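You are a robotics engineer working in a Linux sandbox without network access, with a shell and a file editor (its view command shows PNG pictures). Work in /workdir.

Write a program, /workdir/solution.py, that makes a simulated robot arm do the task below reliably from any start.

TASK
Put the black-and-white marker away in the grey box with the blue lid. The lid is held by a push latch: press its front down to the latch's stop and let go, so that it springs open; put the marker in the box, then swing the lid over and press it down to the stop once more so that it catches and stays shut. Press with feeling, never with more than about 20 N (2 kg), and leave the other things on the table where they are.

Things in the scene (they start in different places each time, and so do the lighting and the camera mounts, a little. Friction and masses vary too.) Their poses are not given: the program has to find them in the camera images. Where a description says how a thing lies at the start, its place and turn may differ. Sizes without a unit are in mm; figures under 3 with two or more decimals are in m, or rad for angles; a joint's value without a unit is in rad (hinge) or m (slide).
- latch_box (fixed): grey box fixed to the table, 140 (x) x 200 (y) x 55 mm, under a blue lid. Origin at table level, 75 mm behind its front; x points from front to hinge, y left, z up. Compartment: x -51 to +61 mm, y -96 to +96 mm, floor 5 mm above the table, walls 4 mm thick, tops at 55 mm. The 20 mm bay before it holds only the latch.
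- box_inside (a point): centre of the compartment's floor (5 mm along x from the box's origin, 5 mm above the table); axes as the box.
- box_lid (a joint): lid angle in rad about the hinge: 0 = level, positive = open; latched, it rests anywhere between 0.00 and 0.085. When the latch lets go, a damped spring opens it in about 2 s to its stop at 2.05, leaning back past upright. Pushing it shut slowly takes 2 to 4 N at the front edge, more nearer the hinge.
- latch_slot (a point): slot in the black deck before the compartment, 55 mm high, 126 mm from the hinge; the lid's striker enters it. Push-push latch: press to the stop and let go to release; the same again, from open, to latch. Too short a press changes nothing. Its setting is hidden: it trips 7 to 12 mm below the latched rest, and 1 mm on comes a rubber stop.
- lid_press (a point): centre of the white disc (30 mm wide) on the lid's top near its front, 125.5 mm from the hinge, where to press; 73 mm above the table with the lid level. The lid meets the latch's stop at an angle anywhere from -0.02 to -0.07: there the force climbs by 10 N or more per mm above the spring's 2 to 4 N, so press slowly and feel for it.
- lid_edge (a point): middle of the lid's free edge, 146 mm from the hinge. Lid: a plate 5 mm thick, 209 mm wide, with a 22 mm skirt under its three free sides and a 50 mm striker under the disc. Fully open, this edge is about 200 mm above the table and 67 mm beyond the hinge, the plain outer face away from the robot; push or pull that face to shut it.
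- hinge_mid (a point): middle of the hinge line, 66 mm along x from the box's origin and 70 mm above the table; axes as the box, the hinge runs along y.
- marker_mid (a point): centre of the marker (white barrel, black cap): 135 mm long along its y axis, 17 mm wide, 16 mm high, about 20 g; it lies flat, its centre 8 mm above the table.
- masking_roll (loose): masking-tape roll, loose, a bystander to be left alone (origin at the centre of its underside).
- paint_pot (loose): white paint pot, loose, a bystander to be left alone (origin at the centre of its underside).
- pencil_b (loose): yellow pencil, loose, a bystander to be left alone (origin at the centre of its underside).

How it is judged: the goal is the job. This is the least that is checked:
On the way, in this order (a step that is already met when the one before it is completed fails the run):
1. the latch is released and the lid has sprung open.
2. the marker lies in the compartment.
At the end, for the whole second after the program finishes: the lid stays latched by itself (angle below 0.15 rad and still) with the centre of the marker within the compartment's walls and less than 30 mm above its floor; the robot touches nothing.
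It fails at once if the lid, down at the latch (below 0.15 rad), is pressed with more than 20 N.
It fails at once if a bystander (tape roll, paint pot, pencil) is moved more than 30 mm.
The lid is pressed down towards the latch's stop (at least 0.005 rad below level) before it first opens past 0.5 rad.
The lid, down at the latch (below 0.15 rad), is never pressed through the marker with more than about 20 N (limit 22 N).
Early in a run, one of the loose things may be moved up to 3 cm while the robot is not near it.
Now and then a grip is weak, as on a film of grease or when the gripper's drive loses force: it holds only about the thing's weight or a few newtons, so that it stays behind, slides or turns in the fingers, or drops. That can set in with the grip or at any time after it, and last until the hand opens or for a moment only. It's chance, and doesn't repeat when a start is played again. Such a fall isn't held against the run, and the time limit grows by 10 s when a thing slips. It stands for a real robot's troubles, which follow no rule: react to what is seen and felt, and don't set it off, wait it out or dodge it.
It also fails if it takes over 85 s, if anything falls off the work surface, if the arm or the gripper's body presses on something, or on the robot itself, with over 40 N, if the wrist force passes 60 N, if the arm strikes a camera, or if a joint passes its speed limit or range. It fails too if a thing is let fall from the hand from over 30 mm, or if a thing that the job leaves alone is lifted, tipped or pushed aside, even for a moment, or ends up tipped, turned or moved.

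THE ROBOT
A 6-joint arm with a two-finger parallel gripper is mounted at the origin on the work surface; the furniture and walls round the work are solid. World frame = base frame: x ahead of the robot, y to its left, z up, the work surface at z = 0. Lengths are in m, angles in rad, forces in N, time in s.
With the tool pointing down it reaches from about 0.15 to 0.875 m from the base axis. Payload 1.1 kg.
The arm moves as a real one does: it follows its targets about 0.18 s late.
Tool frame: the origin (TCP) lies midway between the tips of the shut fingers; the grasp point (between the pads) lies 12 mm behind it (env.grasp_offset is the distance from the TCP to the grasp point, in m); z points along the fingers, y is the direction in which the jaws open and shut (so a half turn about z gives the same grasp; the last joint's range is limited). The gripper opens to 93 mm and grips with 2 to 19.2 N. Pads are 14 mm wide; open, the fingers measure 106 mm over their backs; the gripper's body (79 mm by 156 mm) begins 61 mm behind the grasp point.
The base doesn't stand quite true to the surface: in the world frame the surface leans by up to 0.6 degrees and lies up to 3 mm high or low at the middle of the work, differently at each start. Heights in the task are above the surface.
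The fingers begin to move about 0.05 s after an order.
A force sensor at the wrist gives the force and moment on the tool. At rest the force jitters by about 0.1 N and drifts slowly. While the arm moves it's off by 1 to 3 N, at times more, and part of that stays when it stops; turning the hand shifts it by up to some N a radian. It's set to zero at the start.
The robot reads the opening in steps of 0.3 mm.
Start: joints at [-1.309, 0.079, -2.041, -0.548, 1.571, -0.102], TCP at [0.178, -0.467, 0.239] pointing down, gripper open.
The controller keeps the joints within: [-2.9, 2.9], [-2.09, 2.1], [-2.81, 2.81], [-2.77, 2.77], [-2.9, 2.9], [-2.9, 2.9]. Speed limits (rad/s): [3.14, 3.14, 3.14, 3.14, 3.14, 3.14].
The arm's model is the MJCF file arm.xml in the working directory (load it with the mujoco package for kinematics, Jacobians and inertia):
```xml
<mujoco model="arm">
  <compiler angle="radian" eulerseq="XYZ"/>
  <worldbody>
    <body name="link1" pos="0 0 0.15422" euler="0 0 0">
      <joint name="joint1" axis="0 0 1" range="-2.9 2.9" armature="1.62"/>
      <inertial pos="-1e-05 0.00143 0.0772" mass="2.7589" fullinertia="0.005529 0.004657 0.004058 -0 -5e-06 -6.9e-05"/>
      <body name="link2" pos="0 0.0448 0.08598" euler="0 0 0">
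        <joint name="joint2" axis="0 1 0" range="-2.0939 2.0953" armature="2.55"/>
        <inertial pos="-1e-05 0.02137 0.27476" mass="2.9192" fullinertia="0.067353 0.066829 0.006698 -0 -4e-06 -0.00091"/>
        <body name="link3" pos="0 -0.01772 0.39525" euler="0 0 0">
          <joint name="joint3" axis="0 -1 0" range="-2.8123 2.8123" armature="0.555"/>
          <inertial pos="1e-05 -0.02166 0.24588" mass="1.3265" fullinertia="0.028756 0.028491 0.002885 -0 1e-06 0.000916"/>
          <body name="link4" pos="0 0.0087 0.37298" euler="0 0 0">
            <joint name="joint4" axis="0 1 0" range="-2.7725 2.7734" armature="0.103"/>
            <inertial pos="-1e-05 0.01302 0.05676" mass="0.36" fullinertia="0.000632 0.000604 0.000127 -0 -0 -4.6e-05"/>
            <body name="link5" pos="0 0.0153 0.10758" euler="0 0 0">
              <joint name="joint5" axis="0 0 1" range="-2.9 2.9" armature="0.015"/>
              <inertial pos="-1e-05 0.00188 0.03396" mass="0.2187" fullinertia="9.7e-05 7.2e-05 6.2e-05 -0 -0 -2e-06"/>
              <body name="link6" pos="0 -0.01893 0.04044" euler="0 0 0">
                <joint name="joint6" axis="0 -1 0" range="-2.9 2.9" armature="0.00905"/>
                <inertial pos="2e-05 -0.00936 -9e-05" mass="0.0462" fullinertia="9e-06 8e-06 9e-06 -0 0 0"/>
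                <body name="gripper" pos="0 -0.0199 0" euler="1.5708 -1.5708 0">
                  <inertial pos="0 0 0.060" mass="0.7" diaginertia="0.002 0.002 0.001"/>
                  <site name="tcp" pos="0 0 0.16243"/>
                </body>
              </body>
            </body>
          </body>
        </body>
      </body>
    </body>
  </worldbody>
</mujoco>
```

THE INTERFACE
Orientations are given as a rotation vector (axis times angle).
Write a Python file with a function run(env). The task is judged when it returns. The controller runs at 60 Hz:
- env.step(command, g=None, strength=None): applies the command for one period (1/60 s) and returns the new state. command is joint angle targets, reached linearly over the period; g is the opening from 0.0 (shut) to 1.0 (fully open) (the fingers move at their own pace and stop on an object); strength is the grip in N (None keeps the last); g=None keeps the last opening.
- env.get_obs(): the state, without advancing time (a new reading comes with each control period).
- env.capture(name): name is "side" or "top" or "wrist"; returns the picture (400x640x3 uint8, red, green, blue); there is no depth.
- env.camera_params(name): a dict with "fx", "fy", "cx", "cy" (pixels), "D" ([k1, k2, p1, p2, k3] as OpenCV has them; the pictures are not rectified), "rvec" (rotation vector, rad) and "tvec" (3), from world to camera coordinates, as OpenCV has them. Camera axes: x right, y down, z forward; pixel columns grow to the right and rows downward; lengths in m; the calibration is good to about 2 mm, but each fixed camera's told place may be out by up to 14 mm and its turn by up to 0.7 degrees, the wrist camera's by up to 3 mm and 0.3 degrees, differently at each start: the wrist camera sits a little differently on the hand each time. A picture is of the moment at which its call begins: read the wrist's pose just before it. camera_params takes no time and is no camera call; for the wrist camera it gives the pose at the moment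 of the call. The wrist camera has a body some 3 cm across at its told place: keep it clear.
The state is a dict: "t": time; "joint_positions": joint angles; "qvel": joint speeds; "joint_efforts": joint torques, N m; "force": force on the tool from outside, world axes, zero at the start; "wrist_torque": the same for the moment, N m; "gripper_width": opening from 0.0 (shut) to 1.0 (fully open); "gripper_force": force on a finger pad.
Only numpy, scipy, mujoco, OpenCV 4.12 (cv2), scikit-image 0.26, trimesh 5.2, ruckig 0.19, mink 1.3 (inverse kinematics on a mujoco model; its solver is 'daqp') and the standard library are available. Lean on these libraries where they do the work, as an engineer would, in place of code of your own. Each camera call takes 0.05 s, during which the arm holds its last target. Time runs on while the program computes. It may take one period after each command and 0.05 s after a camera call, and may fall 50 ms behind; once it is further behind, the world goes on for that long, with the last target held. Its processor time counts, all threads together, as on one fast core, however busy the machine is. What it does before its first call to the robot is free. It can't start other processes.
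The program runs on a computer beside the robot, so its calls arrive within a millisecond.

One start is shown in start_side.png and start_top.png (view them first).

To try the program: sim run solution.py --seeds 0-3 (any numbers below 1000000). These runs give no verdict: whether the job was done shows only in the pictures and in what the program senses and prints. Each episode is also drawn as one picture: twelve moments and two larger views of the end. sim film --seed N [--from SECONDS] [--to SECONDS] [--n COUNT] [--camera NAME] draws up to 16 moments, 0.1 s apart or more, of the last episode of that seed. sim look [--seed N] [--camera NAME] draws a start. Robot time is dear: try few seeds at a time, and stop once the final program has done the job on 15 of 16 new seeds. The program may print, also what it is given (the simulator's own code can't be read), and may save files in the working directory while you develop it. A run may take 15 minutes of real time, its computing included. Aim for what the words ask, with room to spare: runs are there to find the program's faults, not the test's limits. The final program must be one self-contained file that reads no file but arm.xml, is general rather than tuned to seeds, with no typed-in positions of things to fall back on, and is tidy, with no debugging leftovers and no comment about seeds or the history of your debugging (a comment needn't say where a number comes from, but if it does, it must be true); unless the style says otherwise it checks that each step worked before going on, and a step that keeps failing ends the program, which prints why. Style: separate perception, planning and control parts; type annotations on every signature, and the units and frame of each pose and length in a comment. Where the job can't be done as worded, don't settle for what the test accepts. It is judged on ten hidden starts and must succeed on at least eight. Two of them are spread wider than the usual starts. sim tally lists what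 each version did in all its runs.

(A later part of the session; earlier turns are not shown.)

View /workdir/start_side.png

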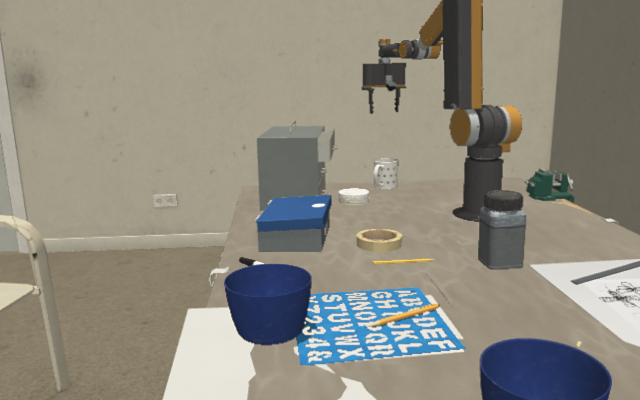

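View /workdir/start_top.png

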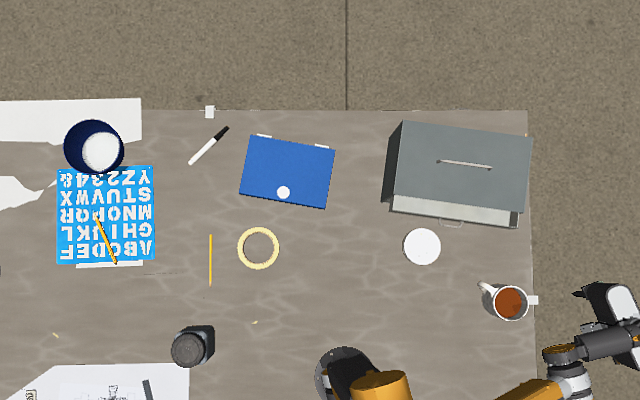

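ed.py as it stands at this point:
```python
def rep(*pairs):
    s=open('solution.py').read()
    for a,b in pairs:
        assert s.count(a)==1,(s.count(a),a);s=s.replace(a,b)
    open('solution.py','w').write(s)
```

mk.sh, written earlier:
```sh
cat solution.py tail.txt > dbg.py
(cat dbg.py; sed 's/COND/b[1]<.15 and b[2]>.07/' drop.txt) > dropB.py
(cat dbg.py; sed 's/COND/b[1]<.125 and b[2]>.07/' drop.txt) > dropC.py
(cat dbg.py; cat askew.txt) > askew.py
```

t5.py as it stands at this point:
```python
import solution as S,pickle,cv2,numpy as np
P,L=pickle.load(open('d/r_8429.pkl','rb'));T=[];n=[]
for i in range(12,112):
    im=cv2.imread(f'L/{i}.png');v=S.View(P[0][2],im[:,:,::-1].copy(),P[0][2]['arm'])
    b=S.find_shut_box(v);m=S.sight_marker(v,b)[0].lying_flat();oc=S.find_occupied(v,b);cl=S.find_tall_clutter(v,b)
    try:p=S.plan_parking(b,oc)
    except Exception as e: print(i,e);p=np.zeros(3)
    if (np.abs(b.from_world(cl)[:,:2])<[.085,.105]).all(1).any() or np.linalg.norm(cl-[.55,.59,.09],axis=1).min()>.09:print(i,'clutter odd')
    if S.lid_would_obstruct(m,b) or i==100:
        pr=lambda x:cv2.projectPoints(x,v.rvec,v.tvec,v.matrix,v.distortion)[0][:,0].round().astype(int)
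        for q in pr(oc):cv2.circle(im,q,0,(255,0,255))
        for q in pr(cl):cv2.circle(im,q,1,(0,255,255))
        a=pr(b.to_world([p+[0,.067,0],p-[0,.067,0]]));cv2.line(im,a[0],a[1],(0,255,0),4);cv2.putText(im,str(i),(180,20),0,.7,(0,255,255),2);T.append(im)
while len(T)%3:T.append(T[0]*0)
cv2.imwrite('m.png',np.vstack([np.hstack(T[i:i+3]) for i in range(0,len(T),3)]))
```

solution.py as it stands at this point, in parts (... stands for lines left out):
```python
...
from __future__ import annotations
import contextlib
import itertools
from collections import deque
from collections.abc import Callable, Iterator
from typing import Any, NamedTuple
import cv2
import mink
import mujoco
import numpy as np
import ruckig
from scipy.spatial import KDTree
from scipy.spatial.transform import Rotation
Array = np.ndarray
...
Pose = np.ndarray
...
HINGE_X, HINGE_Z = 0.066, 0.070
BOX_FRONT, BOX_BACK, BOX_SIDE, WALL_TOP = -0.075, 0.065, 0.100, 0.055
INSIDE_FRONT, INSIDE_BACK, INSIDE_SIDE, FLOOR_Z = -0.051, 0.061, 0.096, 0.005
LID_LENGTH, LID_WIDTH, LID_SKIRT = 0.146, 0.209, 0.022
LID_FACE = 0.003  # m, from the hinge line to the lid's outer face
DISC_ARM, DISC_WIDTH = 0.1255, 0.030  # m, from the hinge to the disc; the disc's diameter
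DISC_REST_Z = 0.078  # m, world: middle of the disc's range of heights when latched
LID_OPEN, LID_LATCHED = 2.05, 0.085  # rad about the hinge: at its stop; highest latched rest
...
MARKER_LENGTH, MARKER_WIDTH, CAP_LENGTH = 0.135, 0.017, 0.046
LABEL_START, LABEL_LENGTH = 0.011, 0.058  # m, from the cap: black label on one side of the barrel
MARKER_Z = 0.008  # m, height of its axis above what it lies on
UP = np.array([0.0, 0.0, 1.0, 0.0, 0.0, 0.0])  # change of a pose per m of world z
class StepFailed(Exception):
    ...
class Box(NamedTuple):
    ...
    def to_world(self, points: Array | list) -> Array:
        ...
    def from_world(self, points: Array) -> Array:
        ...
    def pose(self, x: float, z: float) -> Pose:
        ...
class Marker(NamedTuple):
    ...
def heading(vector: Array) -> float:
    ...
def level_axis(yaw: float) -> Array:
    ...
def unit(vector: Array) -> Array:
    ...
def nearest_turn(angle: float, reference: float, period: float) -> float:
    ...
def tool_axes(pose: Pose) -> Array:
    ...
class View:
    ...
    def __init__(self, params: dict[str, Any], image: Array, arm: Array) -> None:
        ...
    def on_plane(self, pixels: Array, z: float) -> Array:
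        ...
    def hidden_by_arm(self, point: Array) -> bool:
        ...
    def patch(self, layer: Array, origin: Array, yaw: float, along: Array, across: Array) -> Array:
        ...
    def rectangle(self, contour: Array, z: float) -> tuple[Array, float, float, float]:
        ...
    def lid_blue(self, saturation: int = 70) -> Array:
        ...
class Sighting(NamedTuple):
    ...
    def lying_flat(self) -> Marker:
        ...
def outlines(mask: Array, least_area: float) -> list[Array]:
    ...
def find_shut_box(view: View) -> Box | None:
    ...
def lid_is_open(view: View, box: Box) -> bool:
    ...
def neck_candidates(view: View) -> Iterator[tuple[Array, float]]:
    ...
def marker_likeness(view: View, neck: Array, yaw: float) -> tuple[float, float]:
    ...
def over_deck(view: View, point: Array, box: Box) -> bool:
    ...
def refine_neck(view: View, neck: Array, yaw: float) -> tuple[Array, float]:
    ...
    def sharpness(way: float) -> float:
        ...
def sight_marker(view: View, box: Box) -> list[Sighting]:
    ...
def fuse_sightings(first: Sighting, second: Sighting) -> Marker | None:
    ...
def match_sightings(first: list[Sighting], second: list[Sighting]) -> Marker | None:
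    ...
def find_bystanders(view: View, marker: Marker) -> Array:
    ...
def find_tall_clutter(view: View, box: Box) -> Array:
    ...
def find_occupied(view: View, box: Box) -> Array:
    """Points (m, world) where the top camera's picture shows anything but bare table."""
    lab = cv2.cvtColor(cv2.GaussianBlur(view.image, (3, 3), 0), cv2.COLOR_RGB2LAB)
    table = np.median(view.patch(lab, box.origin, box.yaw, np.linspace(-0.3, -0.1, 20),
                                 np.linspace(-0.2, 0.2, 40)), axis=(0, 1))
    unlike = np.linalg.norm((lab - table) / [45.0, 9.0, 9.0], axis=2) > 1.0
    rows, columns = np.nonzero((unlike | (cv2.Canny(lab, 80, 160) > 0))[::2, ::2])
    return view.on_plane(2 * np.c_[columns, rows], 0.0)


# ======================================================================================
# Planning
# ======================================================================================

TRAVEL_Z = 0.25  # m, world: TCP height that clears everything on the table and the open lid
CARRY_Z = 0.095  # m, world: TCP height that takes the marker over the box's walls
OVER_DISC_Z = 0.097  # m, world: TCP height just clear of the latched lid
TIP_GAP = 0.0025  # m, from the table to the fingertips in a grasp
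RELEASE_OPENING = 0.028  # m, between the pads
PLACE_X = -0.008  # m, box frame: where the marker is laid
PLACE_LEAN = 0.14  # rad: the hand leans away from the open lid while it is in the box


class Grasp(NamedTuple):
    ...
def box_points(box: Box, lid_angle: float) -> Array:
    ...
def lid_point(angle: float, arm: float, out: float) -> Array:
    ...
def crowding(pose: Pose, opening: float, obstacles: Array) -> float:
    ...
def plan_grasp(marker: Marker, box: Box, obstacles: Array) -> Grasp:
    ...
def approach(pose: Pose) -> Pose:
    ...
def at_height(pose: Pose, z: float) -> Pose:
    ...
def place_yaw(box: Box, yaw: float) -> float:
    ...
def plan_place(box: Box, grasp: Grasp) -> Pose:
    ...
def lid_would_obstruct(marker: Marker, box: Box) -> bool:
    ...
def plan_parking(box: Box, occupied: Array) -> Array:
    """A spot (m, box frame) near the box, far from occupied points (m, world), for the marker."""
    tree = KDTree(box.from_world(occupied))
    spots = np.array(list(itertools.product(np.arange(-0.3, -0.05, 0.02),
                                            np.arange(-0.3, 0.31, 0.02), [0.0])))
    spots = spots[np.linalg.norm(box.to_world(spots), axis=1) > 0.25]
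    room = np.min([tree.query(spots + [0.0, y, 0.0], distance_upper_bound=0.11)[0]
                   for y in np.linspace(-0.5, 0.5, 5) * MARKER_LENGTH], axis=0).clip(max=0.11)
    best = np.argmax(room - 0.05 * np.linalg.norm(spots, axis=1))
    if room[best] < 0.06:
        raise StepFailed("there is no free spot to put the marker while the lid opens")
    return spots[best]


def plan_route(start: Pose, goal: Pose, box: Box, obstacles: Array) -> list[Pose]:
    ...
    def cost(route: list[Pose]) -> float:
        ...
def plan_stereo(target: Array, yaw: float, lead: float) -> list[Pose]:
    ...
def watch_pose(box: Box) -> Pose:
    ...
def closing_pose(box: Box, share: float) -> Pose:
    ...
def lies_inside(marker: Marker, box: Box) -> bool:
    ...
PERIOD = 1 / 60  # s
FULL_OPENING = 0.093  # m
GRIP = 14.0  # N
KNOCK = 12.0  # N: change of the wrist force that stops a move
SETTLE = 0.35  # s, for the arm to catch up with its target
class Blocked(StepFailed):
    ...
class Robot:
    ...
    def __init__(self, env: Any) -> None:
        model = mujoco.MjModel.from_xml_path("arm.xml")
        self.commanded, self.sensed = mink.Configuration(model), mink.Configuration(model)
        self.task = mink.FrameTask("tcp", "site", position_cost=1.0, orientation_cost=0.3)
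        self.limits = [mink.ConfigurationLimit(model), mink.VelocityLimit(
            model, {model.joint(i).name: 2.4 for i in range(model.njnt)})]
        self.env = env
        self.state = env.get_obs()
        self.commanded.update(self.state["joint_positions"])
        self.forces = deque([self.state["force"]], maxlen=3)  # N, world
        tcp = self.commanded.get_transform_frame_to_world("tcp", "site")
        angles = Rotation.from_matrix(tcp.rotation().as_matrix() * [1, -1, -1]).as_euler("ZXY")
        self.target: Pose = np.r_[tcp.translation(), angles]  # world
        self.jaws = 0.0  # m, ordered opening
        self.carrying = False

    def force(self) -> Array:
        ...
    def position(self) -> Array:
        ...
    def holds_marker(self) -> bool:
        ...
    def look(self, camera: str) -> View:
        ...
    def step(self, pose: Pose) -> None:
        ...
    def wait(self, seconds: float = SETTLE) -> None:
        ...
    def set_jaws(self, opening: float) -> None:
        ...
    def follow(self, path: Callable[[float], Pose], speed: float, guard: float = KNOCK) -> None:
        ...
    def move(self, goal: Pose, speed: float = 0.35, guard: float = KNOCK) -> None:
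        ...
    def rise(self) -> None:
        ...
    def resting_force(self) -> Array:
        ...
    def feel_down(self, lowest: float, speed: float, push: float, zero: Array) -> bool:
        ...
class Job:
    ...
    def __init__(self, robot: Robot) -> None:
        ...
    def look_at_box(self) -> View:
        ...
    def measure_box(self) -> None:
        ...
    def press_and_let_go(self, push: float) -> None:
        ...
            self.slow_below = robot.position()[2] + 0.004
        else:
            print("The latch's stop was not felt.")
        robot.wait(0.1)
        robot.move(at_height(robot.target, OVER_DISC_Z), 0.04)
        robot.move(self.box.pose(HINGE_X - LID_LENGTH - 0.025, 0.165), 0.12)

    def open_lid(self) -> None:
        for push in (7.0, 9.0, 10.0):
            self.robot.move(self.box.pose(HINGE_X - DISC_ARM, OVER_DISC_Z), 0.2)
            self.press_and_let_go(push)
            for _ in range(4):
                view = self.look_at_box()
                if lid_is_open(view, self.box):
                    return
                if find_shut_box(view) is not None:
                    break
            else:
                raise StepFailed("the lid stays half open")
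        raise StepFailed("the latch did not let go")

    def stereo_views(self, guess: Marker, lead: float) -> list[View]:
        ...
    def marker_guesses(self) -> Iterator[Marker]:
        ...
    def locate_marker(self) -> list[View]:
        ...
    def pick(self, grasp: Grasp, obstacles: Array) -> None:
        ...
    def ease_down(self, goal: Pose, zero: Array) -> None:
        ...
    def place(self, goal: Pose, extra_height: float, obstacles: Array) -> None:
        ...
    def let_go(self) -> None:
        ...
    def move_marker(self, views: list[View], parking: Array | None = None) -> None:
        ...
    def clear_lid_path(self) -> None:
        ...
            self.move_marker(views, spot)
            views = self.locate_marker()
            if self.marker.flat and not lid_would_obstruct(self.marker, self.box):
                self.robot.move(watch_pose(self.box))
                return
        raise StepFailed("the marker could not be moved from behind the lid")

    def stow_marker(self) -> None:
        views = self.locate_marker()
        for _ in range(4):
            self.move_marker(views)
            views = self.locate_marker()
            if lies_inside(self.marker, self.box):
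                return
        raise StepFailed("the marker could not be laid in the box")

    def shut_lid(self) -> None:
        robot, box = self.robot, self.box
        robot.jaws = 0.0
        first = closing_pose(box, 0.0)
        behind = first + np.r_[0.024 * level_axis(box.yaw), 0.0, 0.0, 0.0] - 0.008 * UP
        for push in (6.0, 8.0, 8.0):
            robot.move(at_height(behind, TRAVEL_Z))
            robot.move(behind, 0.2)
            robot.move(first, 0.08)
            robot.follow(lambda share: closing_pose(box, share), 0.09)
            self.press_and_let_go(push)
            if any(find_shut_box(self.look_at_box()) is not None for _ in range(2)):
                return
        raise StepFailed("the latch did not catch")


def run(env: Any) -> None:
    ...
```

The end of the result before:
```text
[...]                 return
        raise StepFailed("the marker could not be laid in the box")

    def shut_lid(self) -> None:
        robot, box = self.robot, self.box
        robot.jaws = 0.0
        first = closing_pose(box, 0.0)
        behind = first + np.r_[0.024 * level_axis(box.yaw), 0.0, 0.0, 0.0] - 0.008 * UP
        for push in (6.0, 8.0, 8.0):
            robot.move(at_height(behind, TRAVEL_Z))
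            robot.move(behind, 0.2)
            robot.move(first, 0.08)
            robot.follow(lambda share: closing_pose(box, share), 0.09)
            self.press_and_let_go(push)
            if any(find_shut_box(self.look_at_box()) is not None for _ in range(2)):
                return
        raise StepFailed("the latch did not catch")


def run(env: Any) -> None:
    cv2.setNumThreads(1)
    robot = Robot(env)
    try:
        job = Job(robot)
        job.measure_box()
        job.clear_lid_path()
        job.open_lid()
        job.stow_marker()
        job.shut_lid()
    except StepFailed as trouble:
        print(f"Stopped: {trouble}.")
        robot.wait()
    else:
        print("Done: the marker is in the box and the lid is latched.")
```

```bash
cd /workdir; python - <<'E'
from ed import rep
rep(("orientation_cost=0.3","orientation_cost=0.06"),
('''[mink.ConfigurationLimit(model), mink.VelocityLimit(
            model, {model.joint(i).name: 2.4 for i in range(model.njnt)})]''','''[
            mink.ConfigurationLimit(model, min_distance_from_limits=0.05),
            mink.VelocityLimit(model, {model.joint(i).name: 2.4 for i in range(model.njnt)})]'''),
('''np.arange(-0.3, -0.05, 0.02),
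                                            np.arange(-0.3, 0.31, 0.02), [0.0])))
    spots = spots[np.linalg.norm(box.to_world(spots), axis=1) > 0.25]
''','''np.arange(-0.3, -0.01, 0.02),
                                            np.arange(-0.32, 0.33, 0.02), [0.0])))
    world = box.to_world(spots)
    spots = spots[(np.linalg.norm(world, axis=1) > NEAREST_REACH) & (world[:, 0] < box.origin[0])]
'''),
("TIP_GAP = 0.0025","NEAREST_REACH = 0.33  # m from the base: at table height the elbow nears its limit inside this\nTIP_GAP = 0.0025"),
('''    rows, columns = np.nonzero((unlike | (cv2.Canny(lab, 80, 160) > 0))[::2, ::2])
''','''    busy = cv2.morphologyEx(unlike | cv2.Canny(lab, 80, 160), cv2.MORPH_CLOSE, np.ones((5, 5)))
    for contour in outlines(busy, 500):
        cv2.fillPoly(busy, [contour], 255)
    rows, columns = np.nonzero(busy[::2, ::2])
'''),
('''    def open_lid(self) -> None:
''','''    def open_lid(self) -> None:
        """Release the latch, pressing a little harder each time, until the lid is seen open."""
'''),
('''    def stow_marker(self) -> None:
''','''    def stow_marker(self) -> None:
        """Fetch the marker, from wherever it has got to, until it is seen lying in the box."""
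'''),
('''    def shut_lid(self) -> None:
''','''    def shut_lid(self) -> None:
        """Swing the lid over from behind and press it home, until it is seen to stay shut."""
'''))
E
sed -i 's/^    except Exception/    except Exception/; s/^    if (np.abs/    n.append(min(np.linalg.norm(b.from_world(oc)-p-[0,y,0],axis=1).min() for y in(-.067,0,.067)));W.append(b.to_world(p))\n    if (np.abs/; s/n=\[\]$/n=[];W=[]/' t5.py; echo "print(np.percentile(n,[0,5,50]),np.min(W,0),np.max(W,0))" >> t5.py; python t5.py; sh mk.sh; sim run dbg.py --seeds 12; sim run dbg.py --seeds 27
```

```text
[0.06147651 0.06442896 0.08429498] [ 0.17119009 -0.03683822  0.        ] [0.5302275  0.57841339 0.        ]
seed 12: ran (77.34 s, 0.89 s of it while the program computed)
  peaks (forces smoothed over 0.04 s; joint_speed as a share of its limit): {'wrist_N': 11.67, 'joint_speed': 0.49}
  printed:
    6.3-6.3 fuse_sightings (array([0.533, 0.297, 0.008]), array([ 0.109, -0.994,  0.   ]), True, 'box', array([0.106, 0.078, 0.008])) 
    6.3-6.3 plan_grasp (array([ 0.532,  0.297,  0.003, -1.462, -0.2  , -0.   ]), 0.04, -0.0, np.float64(0.005148797844041875)) 
    6.3-14.0 pick  pk 7.0
    14.0-21.6 place  pk 5.3
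    27.9-27.9 fuse_sightings (array([0.171, 0.568, 0.008]), array([-0.097, -0.995,  0.   ]), True, 'box', array([-0.298,  0.281,  0.008])) 
    30.8-39.4 press_and_let_go  pk 11.7
    43.8-43.8 fuse_sightings (array([0.171, 0.568, 0.008]), array([-0.101, -0.995,  0.   ]), True, 'box', array([-0.299,  0.281,  0.008])) 
    43.8-43.8 plan_grasp (array([0.171, 0.568, 0.003, 1.469, 0.   , 0.   ]), 0.04, -0.0, np.float64(0.0)) 
    43.8-51.8 pick  pk 8.0
    51.8-58.2 place  pk 6.6
    62.5-62.5 fuse_sightings (array([0.407, 0.241, 0.008]), array([-0.174, -0.985,  0.   ]), True, 'box', array([-0.008,  0.   ,  0.008])) 
    68.5-74.8 press_and_let_go  pk 12.1
    62.5-76.0 shut_lid  pk 12.1
    Done: the marker is in the box and the lid is latched.
    d/r_8429.pkl Box(origin=array([0.415, 0.239, 0.   ]), yaw=np.float64(-0.17825189650367435))
seed 12 drawn, picture: /workdir/pics/film_22_12.png
1 run
seed 27: ran (70.83 s, 0.88 s of it while the program computed)
  peaks (forces smoothed over 0.04 s; joint_speed as a share of its limit): {'wrist_N': 13.24, 'joint_speed': 0.62}
  printed:
    5.6-5.6 fuse_sightings (array([0.567, 0.259, 0.008]), array([-0.769,  0.639,  0.   ]), True, 'box', array([0.071, 0.131, 0.008])) 
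    5.6-5.6 plan_grasp (array([ 0.566,  0.258,  0.003, -0.693, -0.2  ,  0.   ]), 0.03, -0.0, np.float64(0.008305061383901583)) 
    5.6-12.4 pick  pk 6.1
    12.4-18.9 place  pk 12.9
    23.2-23.2 fuse_sightings (array([0.324, 0.013, 0.008]), array([0.115, 0.993, 0.   ]), True, 'box', array([-0.143, -0.141,  0.008])) 
    26.1-35.0 press_and_let_go  pk 11.2
    39.4-39.4 fuse_sightings (array([0.331, 0.014, 0.008]), array([0.117, 0.993, 0.   ]), True, 'box', array([-0.136, -0.139,  0.008])) 
    39.4-39.4 plan_grasp (array([ 0.331,  0.014,  0.003,  1.453,  0.   , -0.   ]), 0.04, -0.0, np.float64(0.0)) 
    39.4-46.5 pick  pk 14.9
    46.5-51.5 place  pk 6.7
    55.8-55.8 fuse_sightings (array([0.477, 0.136, 0.008]), array([0.1  , 0.995, 0.   ]), True, 'box', array([-0.005, -0.001,  0.008])) 
    61.9-68.3 press_and_let_go  pk 12.4
    55.8-69.5 shut_lid  pk 12.4
    Done: the marker is in the box and the lid is latched.
    d/r_3930.pkl Box(origin=array([0.482, 0.137, 0.   ]), yaw=np.float64(-0.11089442726506293))
seed 27 drawn, picture: /workdir/pics/film_23_27.png
1 run
```

```bash
cd /workdir; python - <<'E'
from ed import rep
rep(("clip(max=0.11)","clip(max=0.09)"),("distance_upper_bound=0.11","distance_upper_bound=0.09"),("room - 0.05 *","room - 0.1 *"),("room[best] < 0.06","room[best] < 0.05"))
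E
echo "print(W[0],n[0],W[29],n[29])" >> t5.py; python t5.py; sim run solution.py --seeds 200-207
```

View /workdir/m.png

```text
[0.06147651 0.06277808 0.08385963] [ 0.17119009 -0.03683822  0.        ] [0.5302275  0.57841339 0.        ]
[0.17119009 0.57841339 0.        ] 0.08586822856543601 [0.35815443 0.04736734 0.        ] 0.08335476779647995
seed 200: ran (47.95 s, 0.2 s of it while the program computed)
  peaks (forces smoothed over 0.04 s; joint_speed as a share of its limit): {'wrist_N': 12.28, 'joint_speed': 0.5}
  printed:
    Done: the marker is in the box and the lid is latched.
seed 201: ran (52.09 s, 0.21 s of it while the program computed)
  peaks (forces smoothed over 0.04 s; joint_speed as a share of its limit): {'wrist_N': 11.92, 'joint_speed': 0.49}
  printed:
    Done: the marker is in the box and the lid is latched.
seed 202: ran (75.12 s, 0.57 s of it while the program computed)
  peaks (forces smoothed over 0.04 s; joint_speed as a share of its limit): {'wrist_N': 13.2, 'joint_speed': 0.51}
  printed:
    Done: the marker is in the box and the lid is latched.
seed 203: ran (48.33 s, 0.2 s of it while the program computed)
  peaks (forces smoothed over 0.04 s; joint_speed as a share of its limit): {'wrist_N': 12.26, 'joint_speed': 0.52}
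  printed:
    Done: the marker is in the box and the lid is latched.
seed 204: ran (48.29 s, 0.24 s of it while the program computed)
  peaks (forces smoothed over 0.04 s; joint_speed as a share of its limit): {'wrist_N': 10.92, 'joint_speed': 0.48}
  printed:
    Done: the marker is in the box and the lid is latched.
seed 205: ran (48.74 s, 0.23 s of it while the program computed)
  peaks (forces smoothed over 0.04 s; joint_speed as a share of its limit): {'wrist_N': 11.5, 'joint_speed': 0.61}
  printed:
    Done: the marker is in the box and the lid is latched.
seed 206: ran (50.55 s, 0.12 s of it while the program computed)
  peaks (forces smoothed over 0.04 s; joint_speed as a share of its limit): {'wrist_N': 11.82, 'joint_speed': 0.51}
  printed:
    Done: the marker is in the box and the lid is latched.
seed 207: ran (47.2 s, 0.3 s of it while the program computed)
  peaks (forces smoothed over 0.04 s; joint_speed as a share of its limit): {'wrist_N': 11.88, 'joint_speed': 0.5}
  printed:
    Done: the marker is in the box and the lid is latched.
seed 200 drawn, picture: /workdir/pics/film_31_200.png
seed 201 drawn, picture: /workdir/pics/film_31_201.png
seed 202 drawn, picture: /workdir/pics/film_31_202.png
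seed 203 drawn, picture: /workdir/pics/film_31_203.png
seed 204 drawn, picture: /workdir/pics/film_31_204.png
seed 205 drawn, picture: /workdir/pics/film_31_205.png
seed 206 drawn, picture: /workdir/pics/film_31_206.png
seed 207 drawn, picture: /workdir/pics/film_31_207.png
8 run
```

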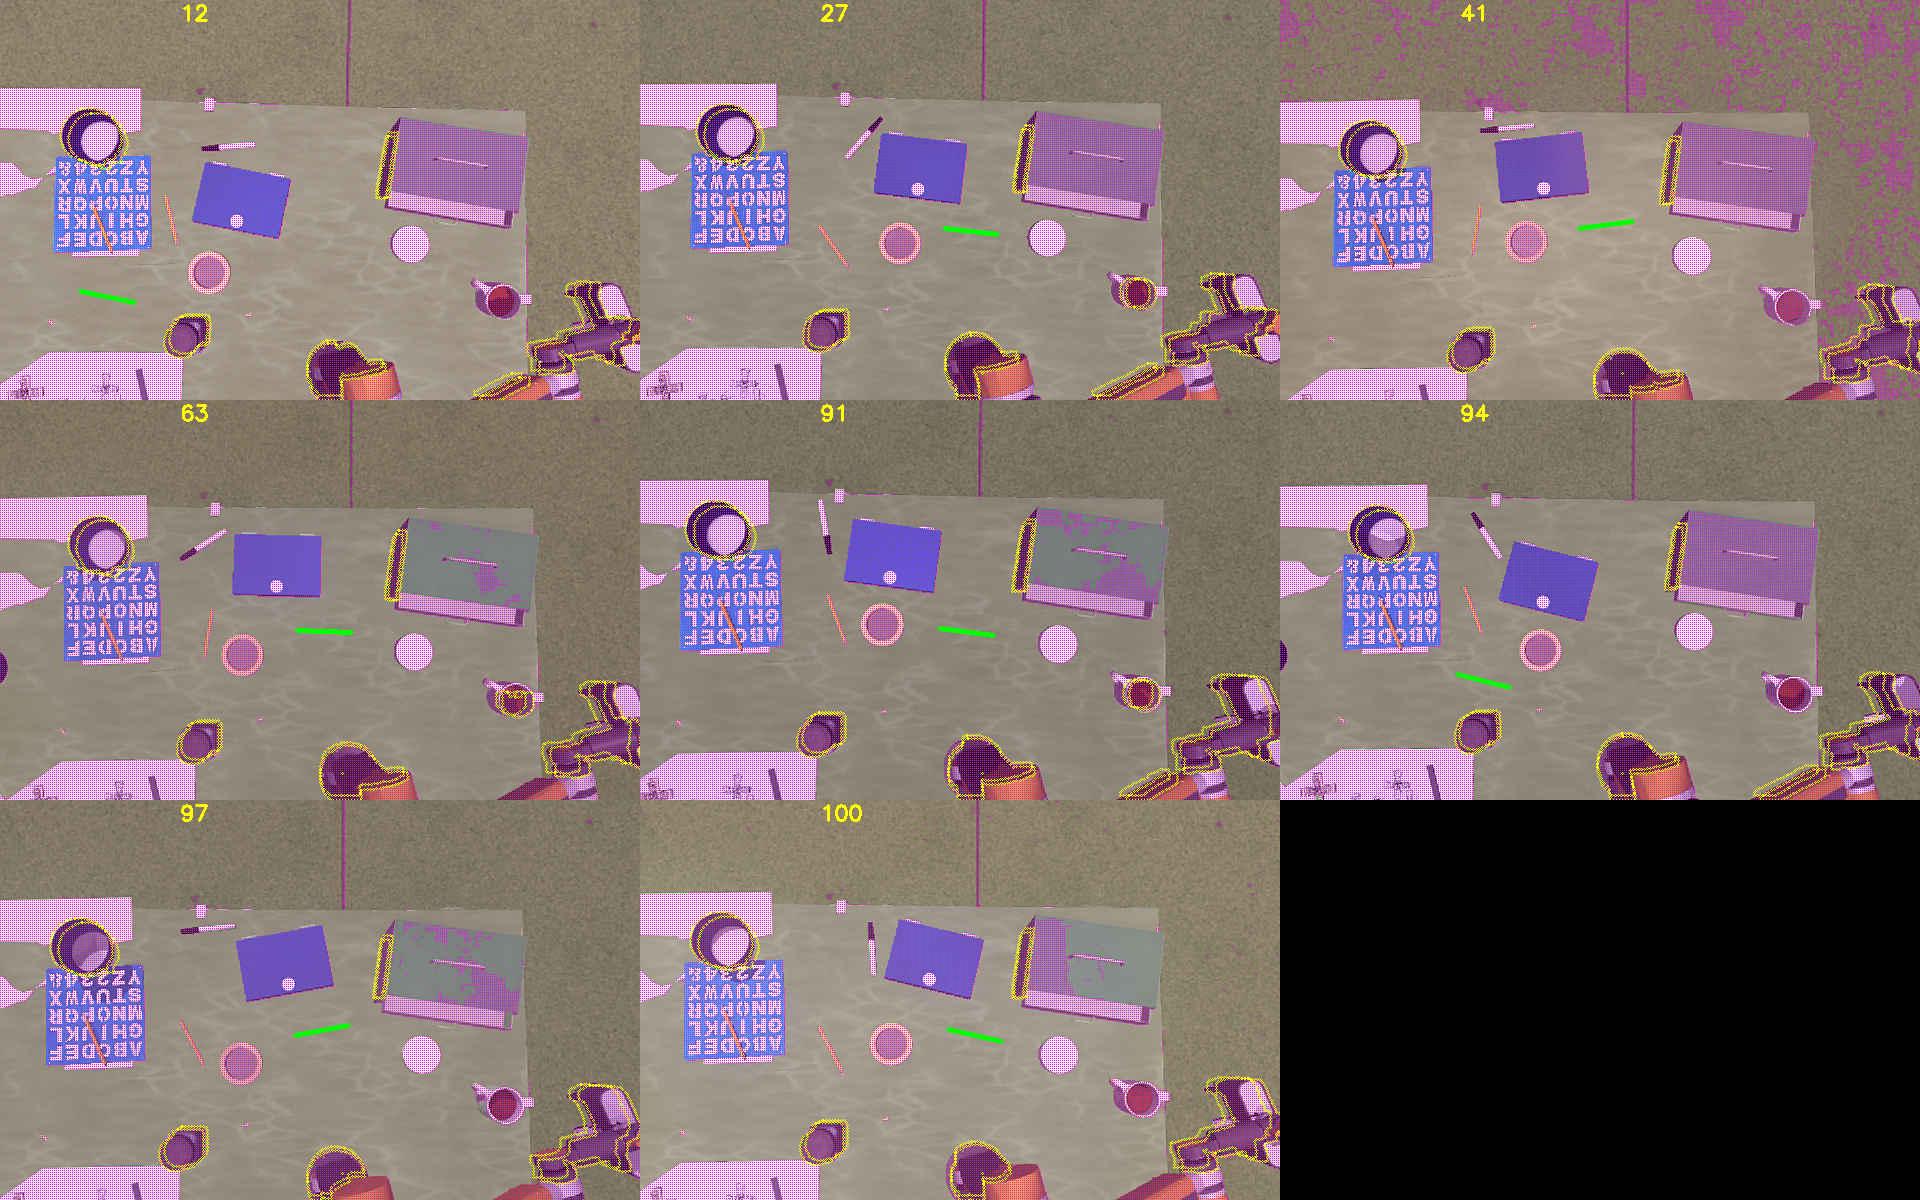

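```bash
cd /workdir; sim run solution.py --seeds 208-215 | grep -v drawn
for s in $(seq 200 215); do cp $(sim look --seed $s --camera top | awk '{print $2}') L/$s.png; done
python - <<'E'
import cv2,glob,numpy as np
T=[]
for s in range(200,216):
    f=cv2.imread(glob.glob(f'pics/film_*_{s}.png')[0]);a=cv2.resize(cv2.imread(f'L/{s}.png')[:,53:587],(400,300))[50:];b=cv2.resize(f[675:,600:],(400,300),interpolation=cv2.INTER_AREA)[50:]
    t=np.hstack([a[:,:330],b[:,:330]]);cv2.putText(t,str(s),(150,18),0,.6,(0,255,255),2);T.append(t)
T+=[T[0]*0]*2
cv2.imwrite('m.png',np.vstack([np.hstack(T[i:i+3]) for i in range(0,18,3)]))
E
```

View /workdir/m.png

View /workdir/pics/film_31_202.png

```text
seed 208: ran (47.31 s, 0.23 s of it while the program computed)
  peaks (forces smoothed over 0.04 s; joint_speed as a share of its limit): {'wrist_N': 12.06, 'joint_speed': 0.51}
  printed:
    Done: the marker is in the box and the lid is latched.
seed 209: ran (48.17 s, 0.22 s of it while the program computed)
  peaks (forces smoothed over 0.04 s; joint_speed as a share of its limit): {'wrist_N': 11.68, 'joint_speed': 0.51}
  printed:
    Done: the marker is in the box and the lid is latched.
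seed 210: ran (51.24 s, 0.24 s of it while the program computed)
  peaks (forces smoothed over 0.04 s; joint_speed as a share of its limit): {'wrist_N': 12.58, 'joint_speed': 0.5}
  printed:
    Done: the marker is in the box and the lid is latched.
seed 211: ran (48.44 s, 0.21 s of it while the program computed)
  peaks (forces smoothed over 0.04 s; joint_speed as a share of its limit): {'wrist_N': 12.54, 'joint_speed': 0.49}
  printed:
    Done: the marker is in the box and the lid is latched.
seed 212: ran (45.71 s, 0.21 s of it while the program computed)
  peaks (forces smoothed over 0.04 s; joint_speed as a share of its limit): {'wrist_N': 11.25, 'joint_speed': 0.65}
  printed:
    Done: the marker is in the box and the lid is latched.
seed 213: ran (47.11 s, 0.24 s of it while the program computed)
  peaks (forces smoothed over 0.04 s; joint_speed as a share of its limit): {'wrist_N': 11.98, 'joint_speed': 0.61}
  printed:
    Done: the marker is in the box and the lid is latched.
seed 214: ran (46.5 s, 0.23 s of it while the program computed)
  peaks (forces smoothed over 0.04 s; joint_speed as a share of its limit): {'wrist_N': 12.34, 'joint_speed': 0.53}
  printed:
    Done: the marker is in the box and the lid is latched.
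seed 215: ran (51.62 s, 0.22 s of it while the program computed)
  peaks (forces smoothed over 0.04 s; joint_speed as a share of its limit): {'wrist_N': 12.47, 'joint_speed': 0.51}
  printed:
    Done: the marker is in the box and the lid is latched.
8 run
```

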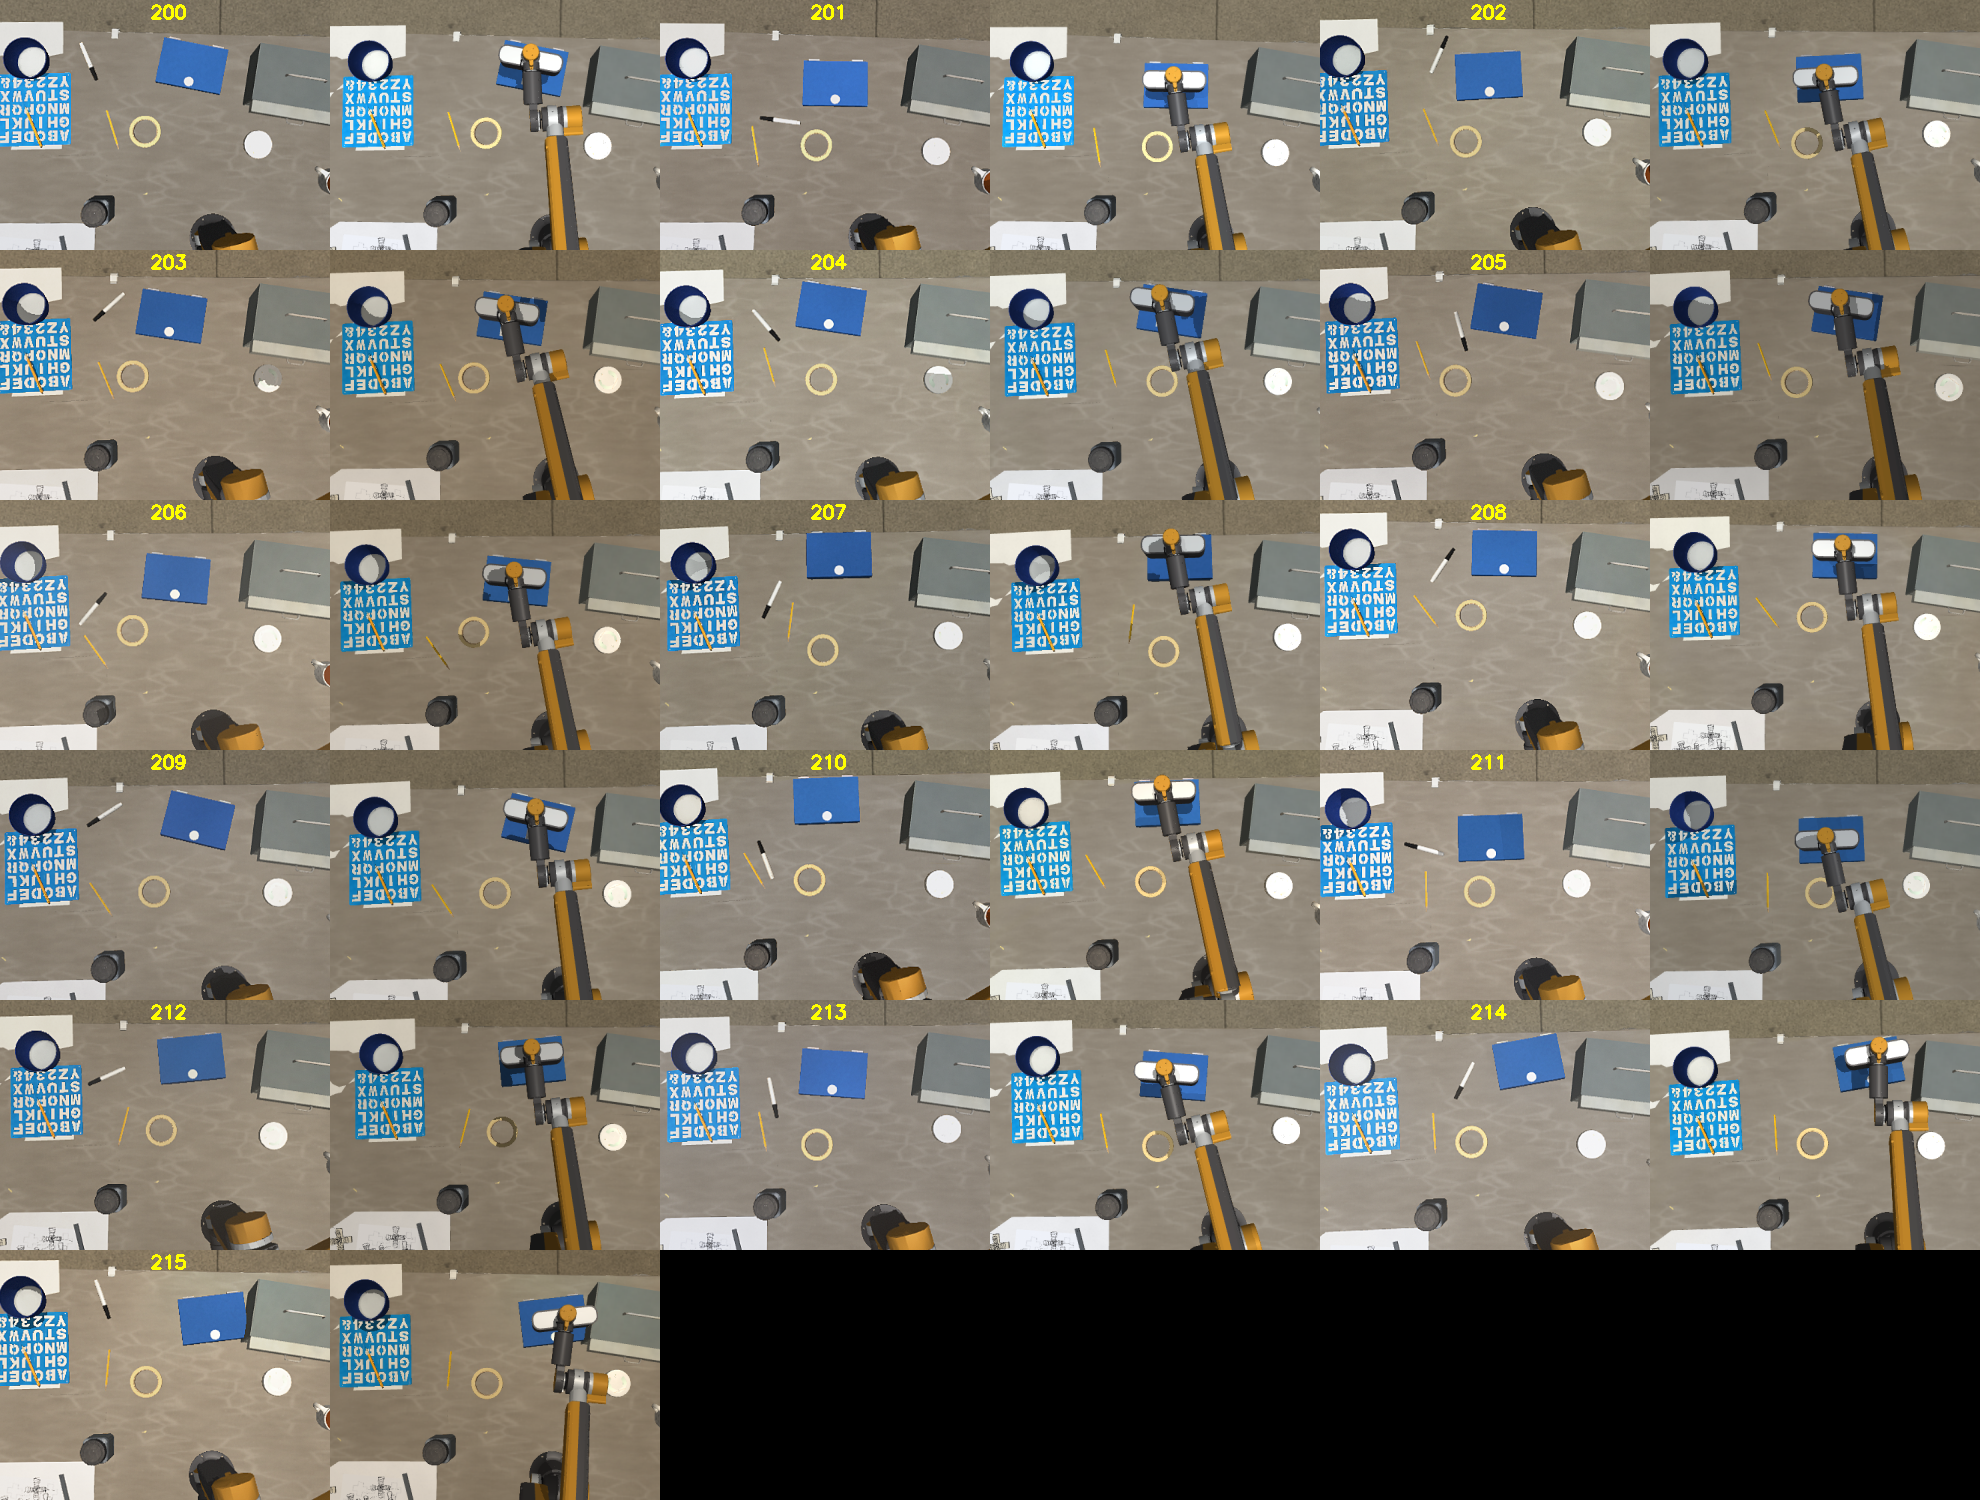

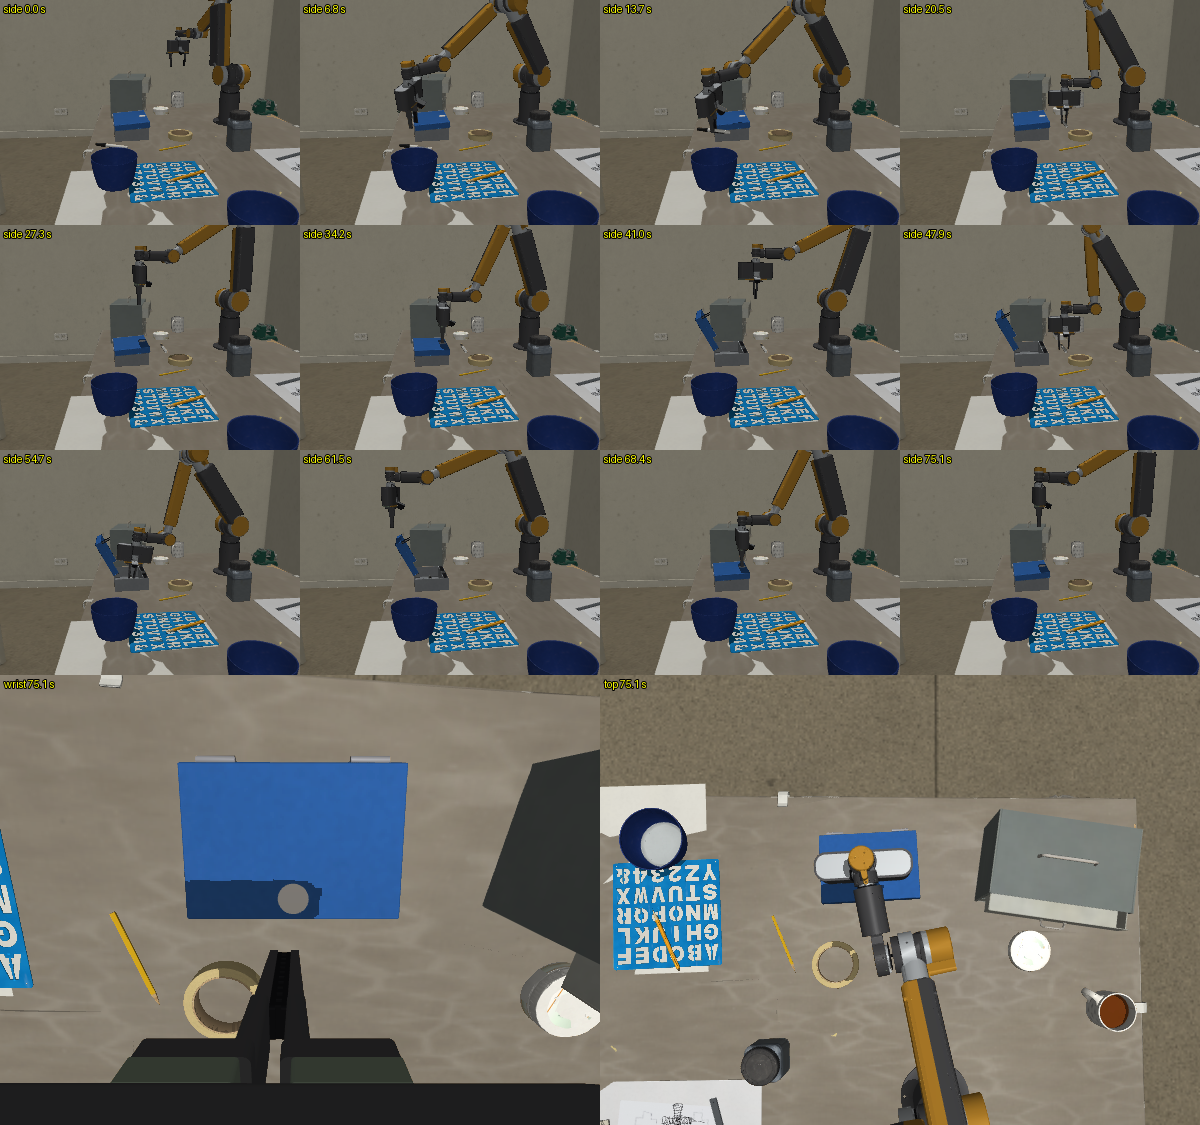

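```bash
cd /workdir; python - <<'E'
import ast,re
s=open('solution.py').read();t=ast.parse(s)
print([f.name for f in ast.walk(t) if isinstance(f,ast.FunctionDef) and (f.returns is None or any(a.annotation is None and a.arg!='self' for a in f.args.args))])
print([n for n in set(re.findall(r'\b[A-Z][A-Z_]{3,}\b',s)+re.findall(r'def (\w+)',s)) if len(re.findall(r'\b'+n+r'\b',s))<2], re.findall('seed|debug|pickle',s))
E
mkdir -p dev; mv p0.py p1.py t?.py tri.py show.py lg.py ed.py dbg.py drop* askew* lean* wall.py tail.txt mk.sh m.png d L dev/; rm -rf __pycache__; ls; sim tally | tail -30
```

```text
[]
['CHAIN_APPROX_NONE', 'MORPH_CLOSE', 'run', 'INTER_LINEAR', 'RETR_LIST'] []
arm.xml
dev
pics
solution.py
start_side.png
start_top.png
versions 1-6: 10 runs
version 7, dropB.py: 1 runs, on seeds 10; peak wrist force 13 N, highest fall 22 mm, largest shift of a thing to be left alone 0 mm
version 8, dropB.py: 1 runs, on seeds 10; peak wrist force 13 N, highest fall 20 mm, largest shift of a thing to be left alone 0 mm
version 9, dropC.py: 1 runs, on seeds 11; peak wrist force 13 N, highest fall 24 mm, largest shift of a thing to be left alone 0 mm
version 10, askew.py: 1 runs, on seeds 9; peak wrist force 12 N, highest fall 0 mm, largest shift of a thing to be left alone 0 mm
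version 11, askew.py: 1 runs, on seeds 7; peak wrist force 16 N, highest fall 11 mm, largest shift of a thing to be left alone 0 mm
version 12, lean.py: 1 runs, on seeds 0; peak wrist force 12 N, highest fall 8 mm, largest shift of a thing to be left alone 0 mm
version 13, wall.py: 1 runs, on seeds 12; peak wrist force 11 N, highest fall 0 mm, largest shift of a thing to be left alone 0 mm
version 14, lean.py: 1 runs, on seeds 13; peak wrist force 14 N, highest fall 11 mm, largest shift of a thing to be left alone 0 mm
version 15, dbg.py: 2 runs, on seeds 12,41; peak wrist force 20 N, highest fall 0 mm, largest shift of a thing to be left alone 0 mm
version 16, wall.py: 1 runs, on seeds 14; peak wrist force 15 N, highest fall 0 mm, largest shift of a thing to be left alone 0 mm
version 17, dbg.py: 2 runs, on seeds 12,27; peak wrist force 13 N, highest fall 0 mm, largest shift of a thing to be left alone 0 mm
version 18, solution.py as it stands: 16 runs, on seeds 200-215; peak wrist force 13 N, highest fall 0 mm, largest shift of a thing to be left alone 0 mm
```

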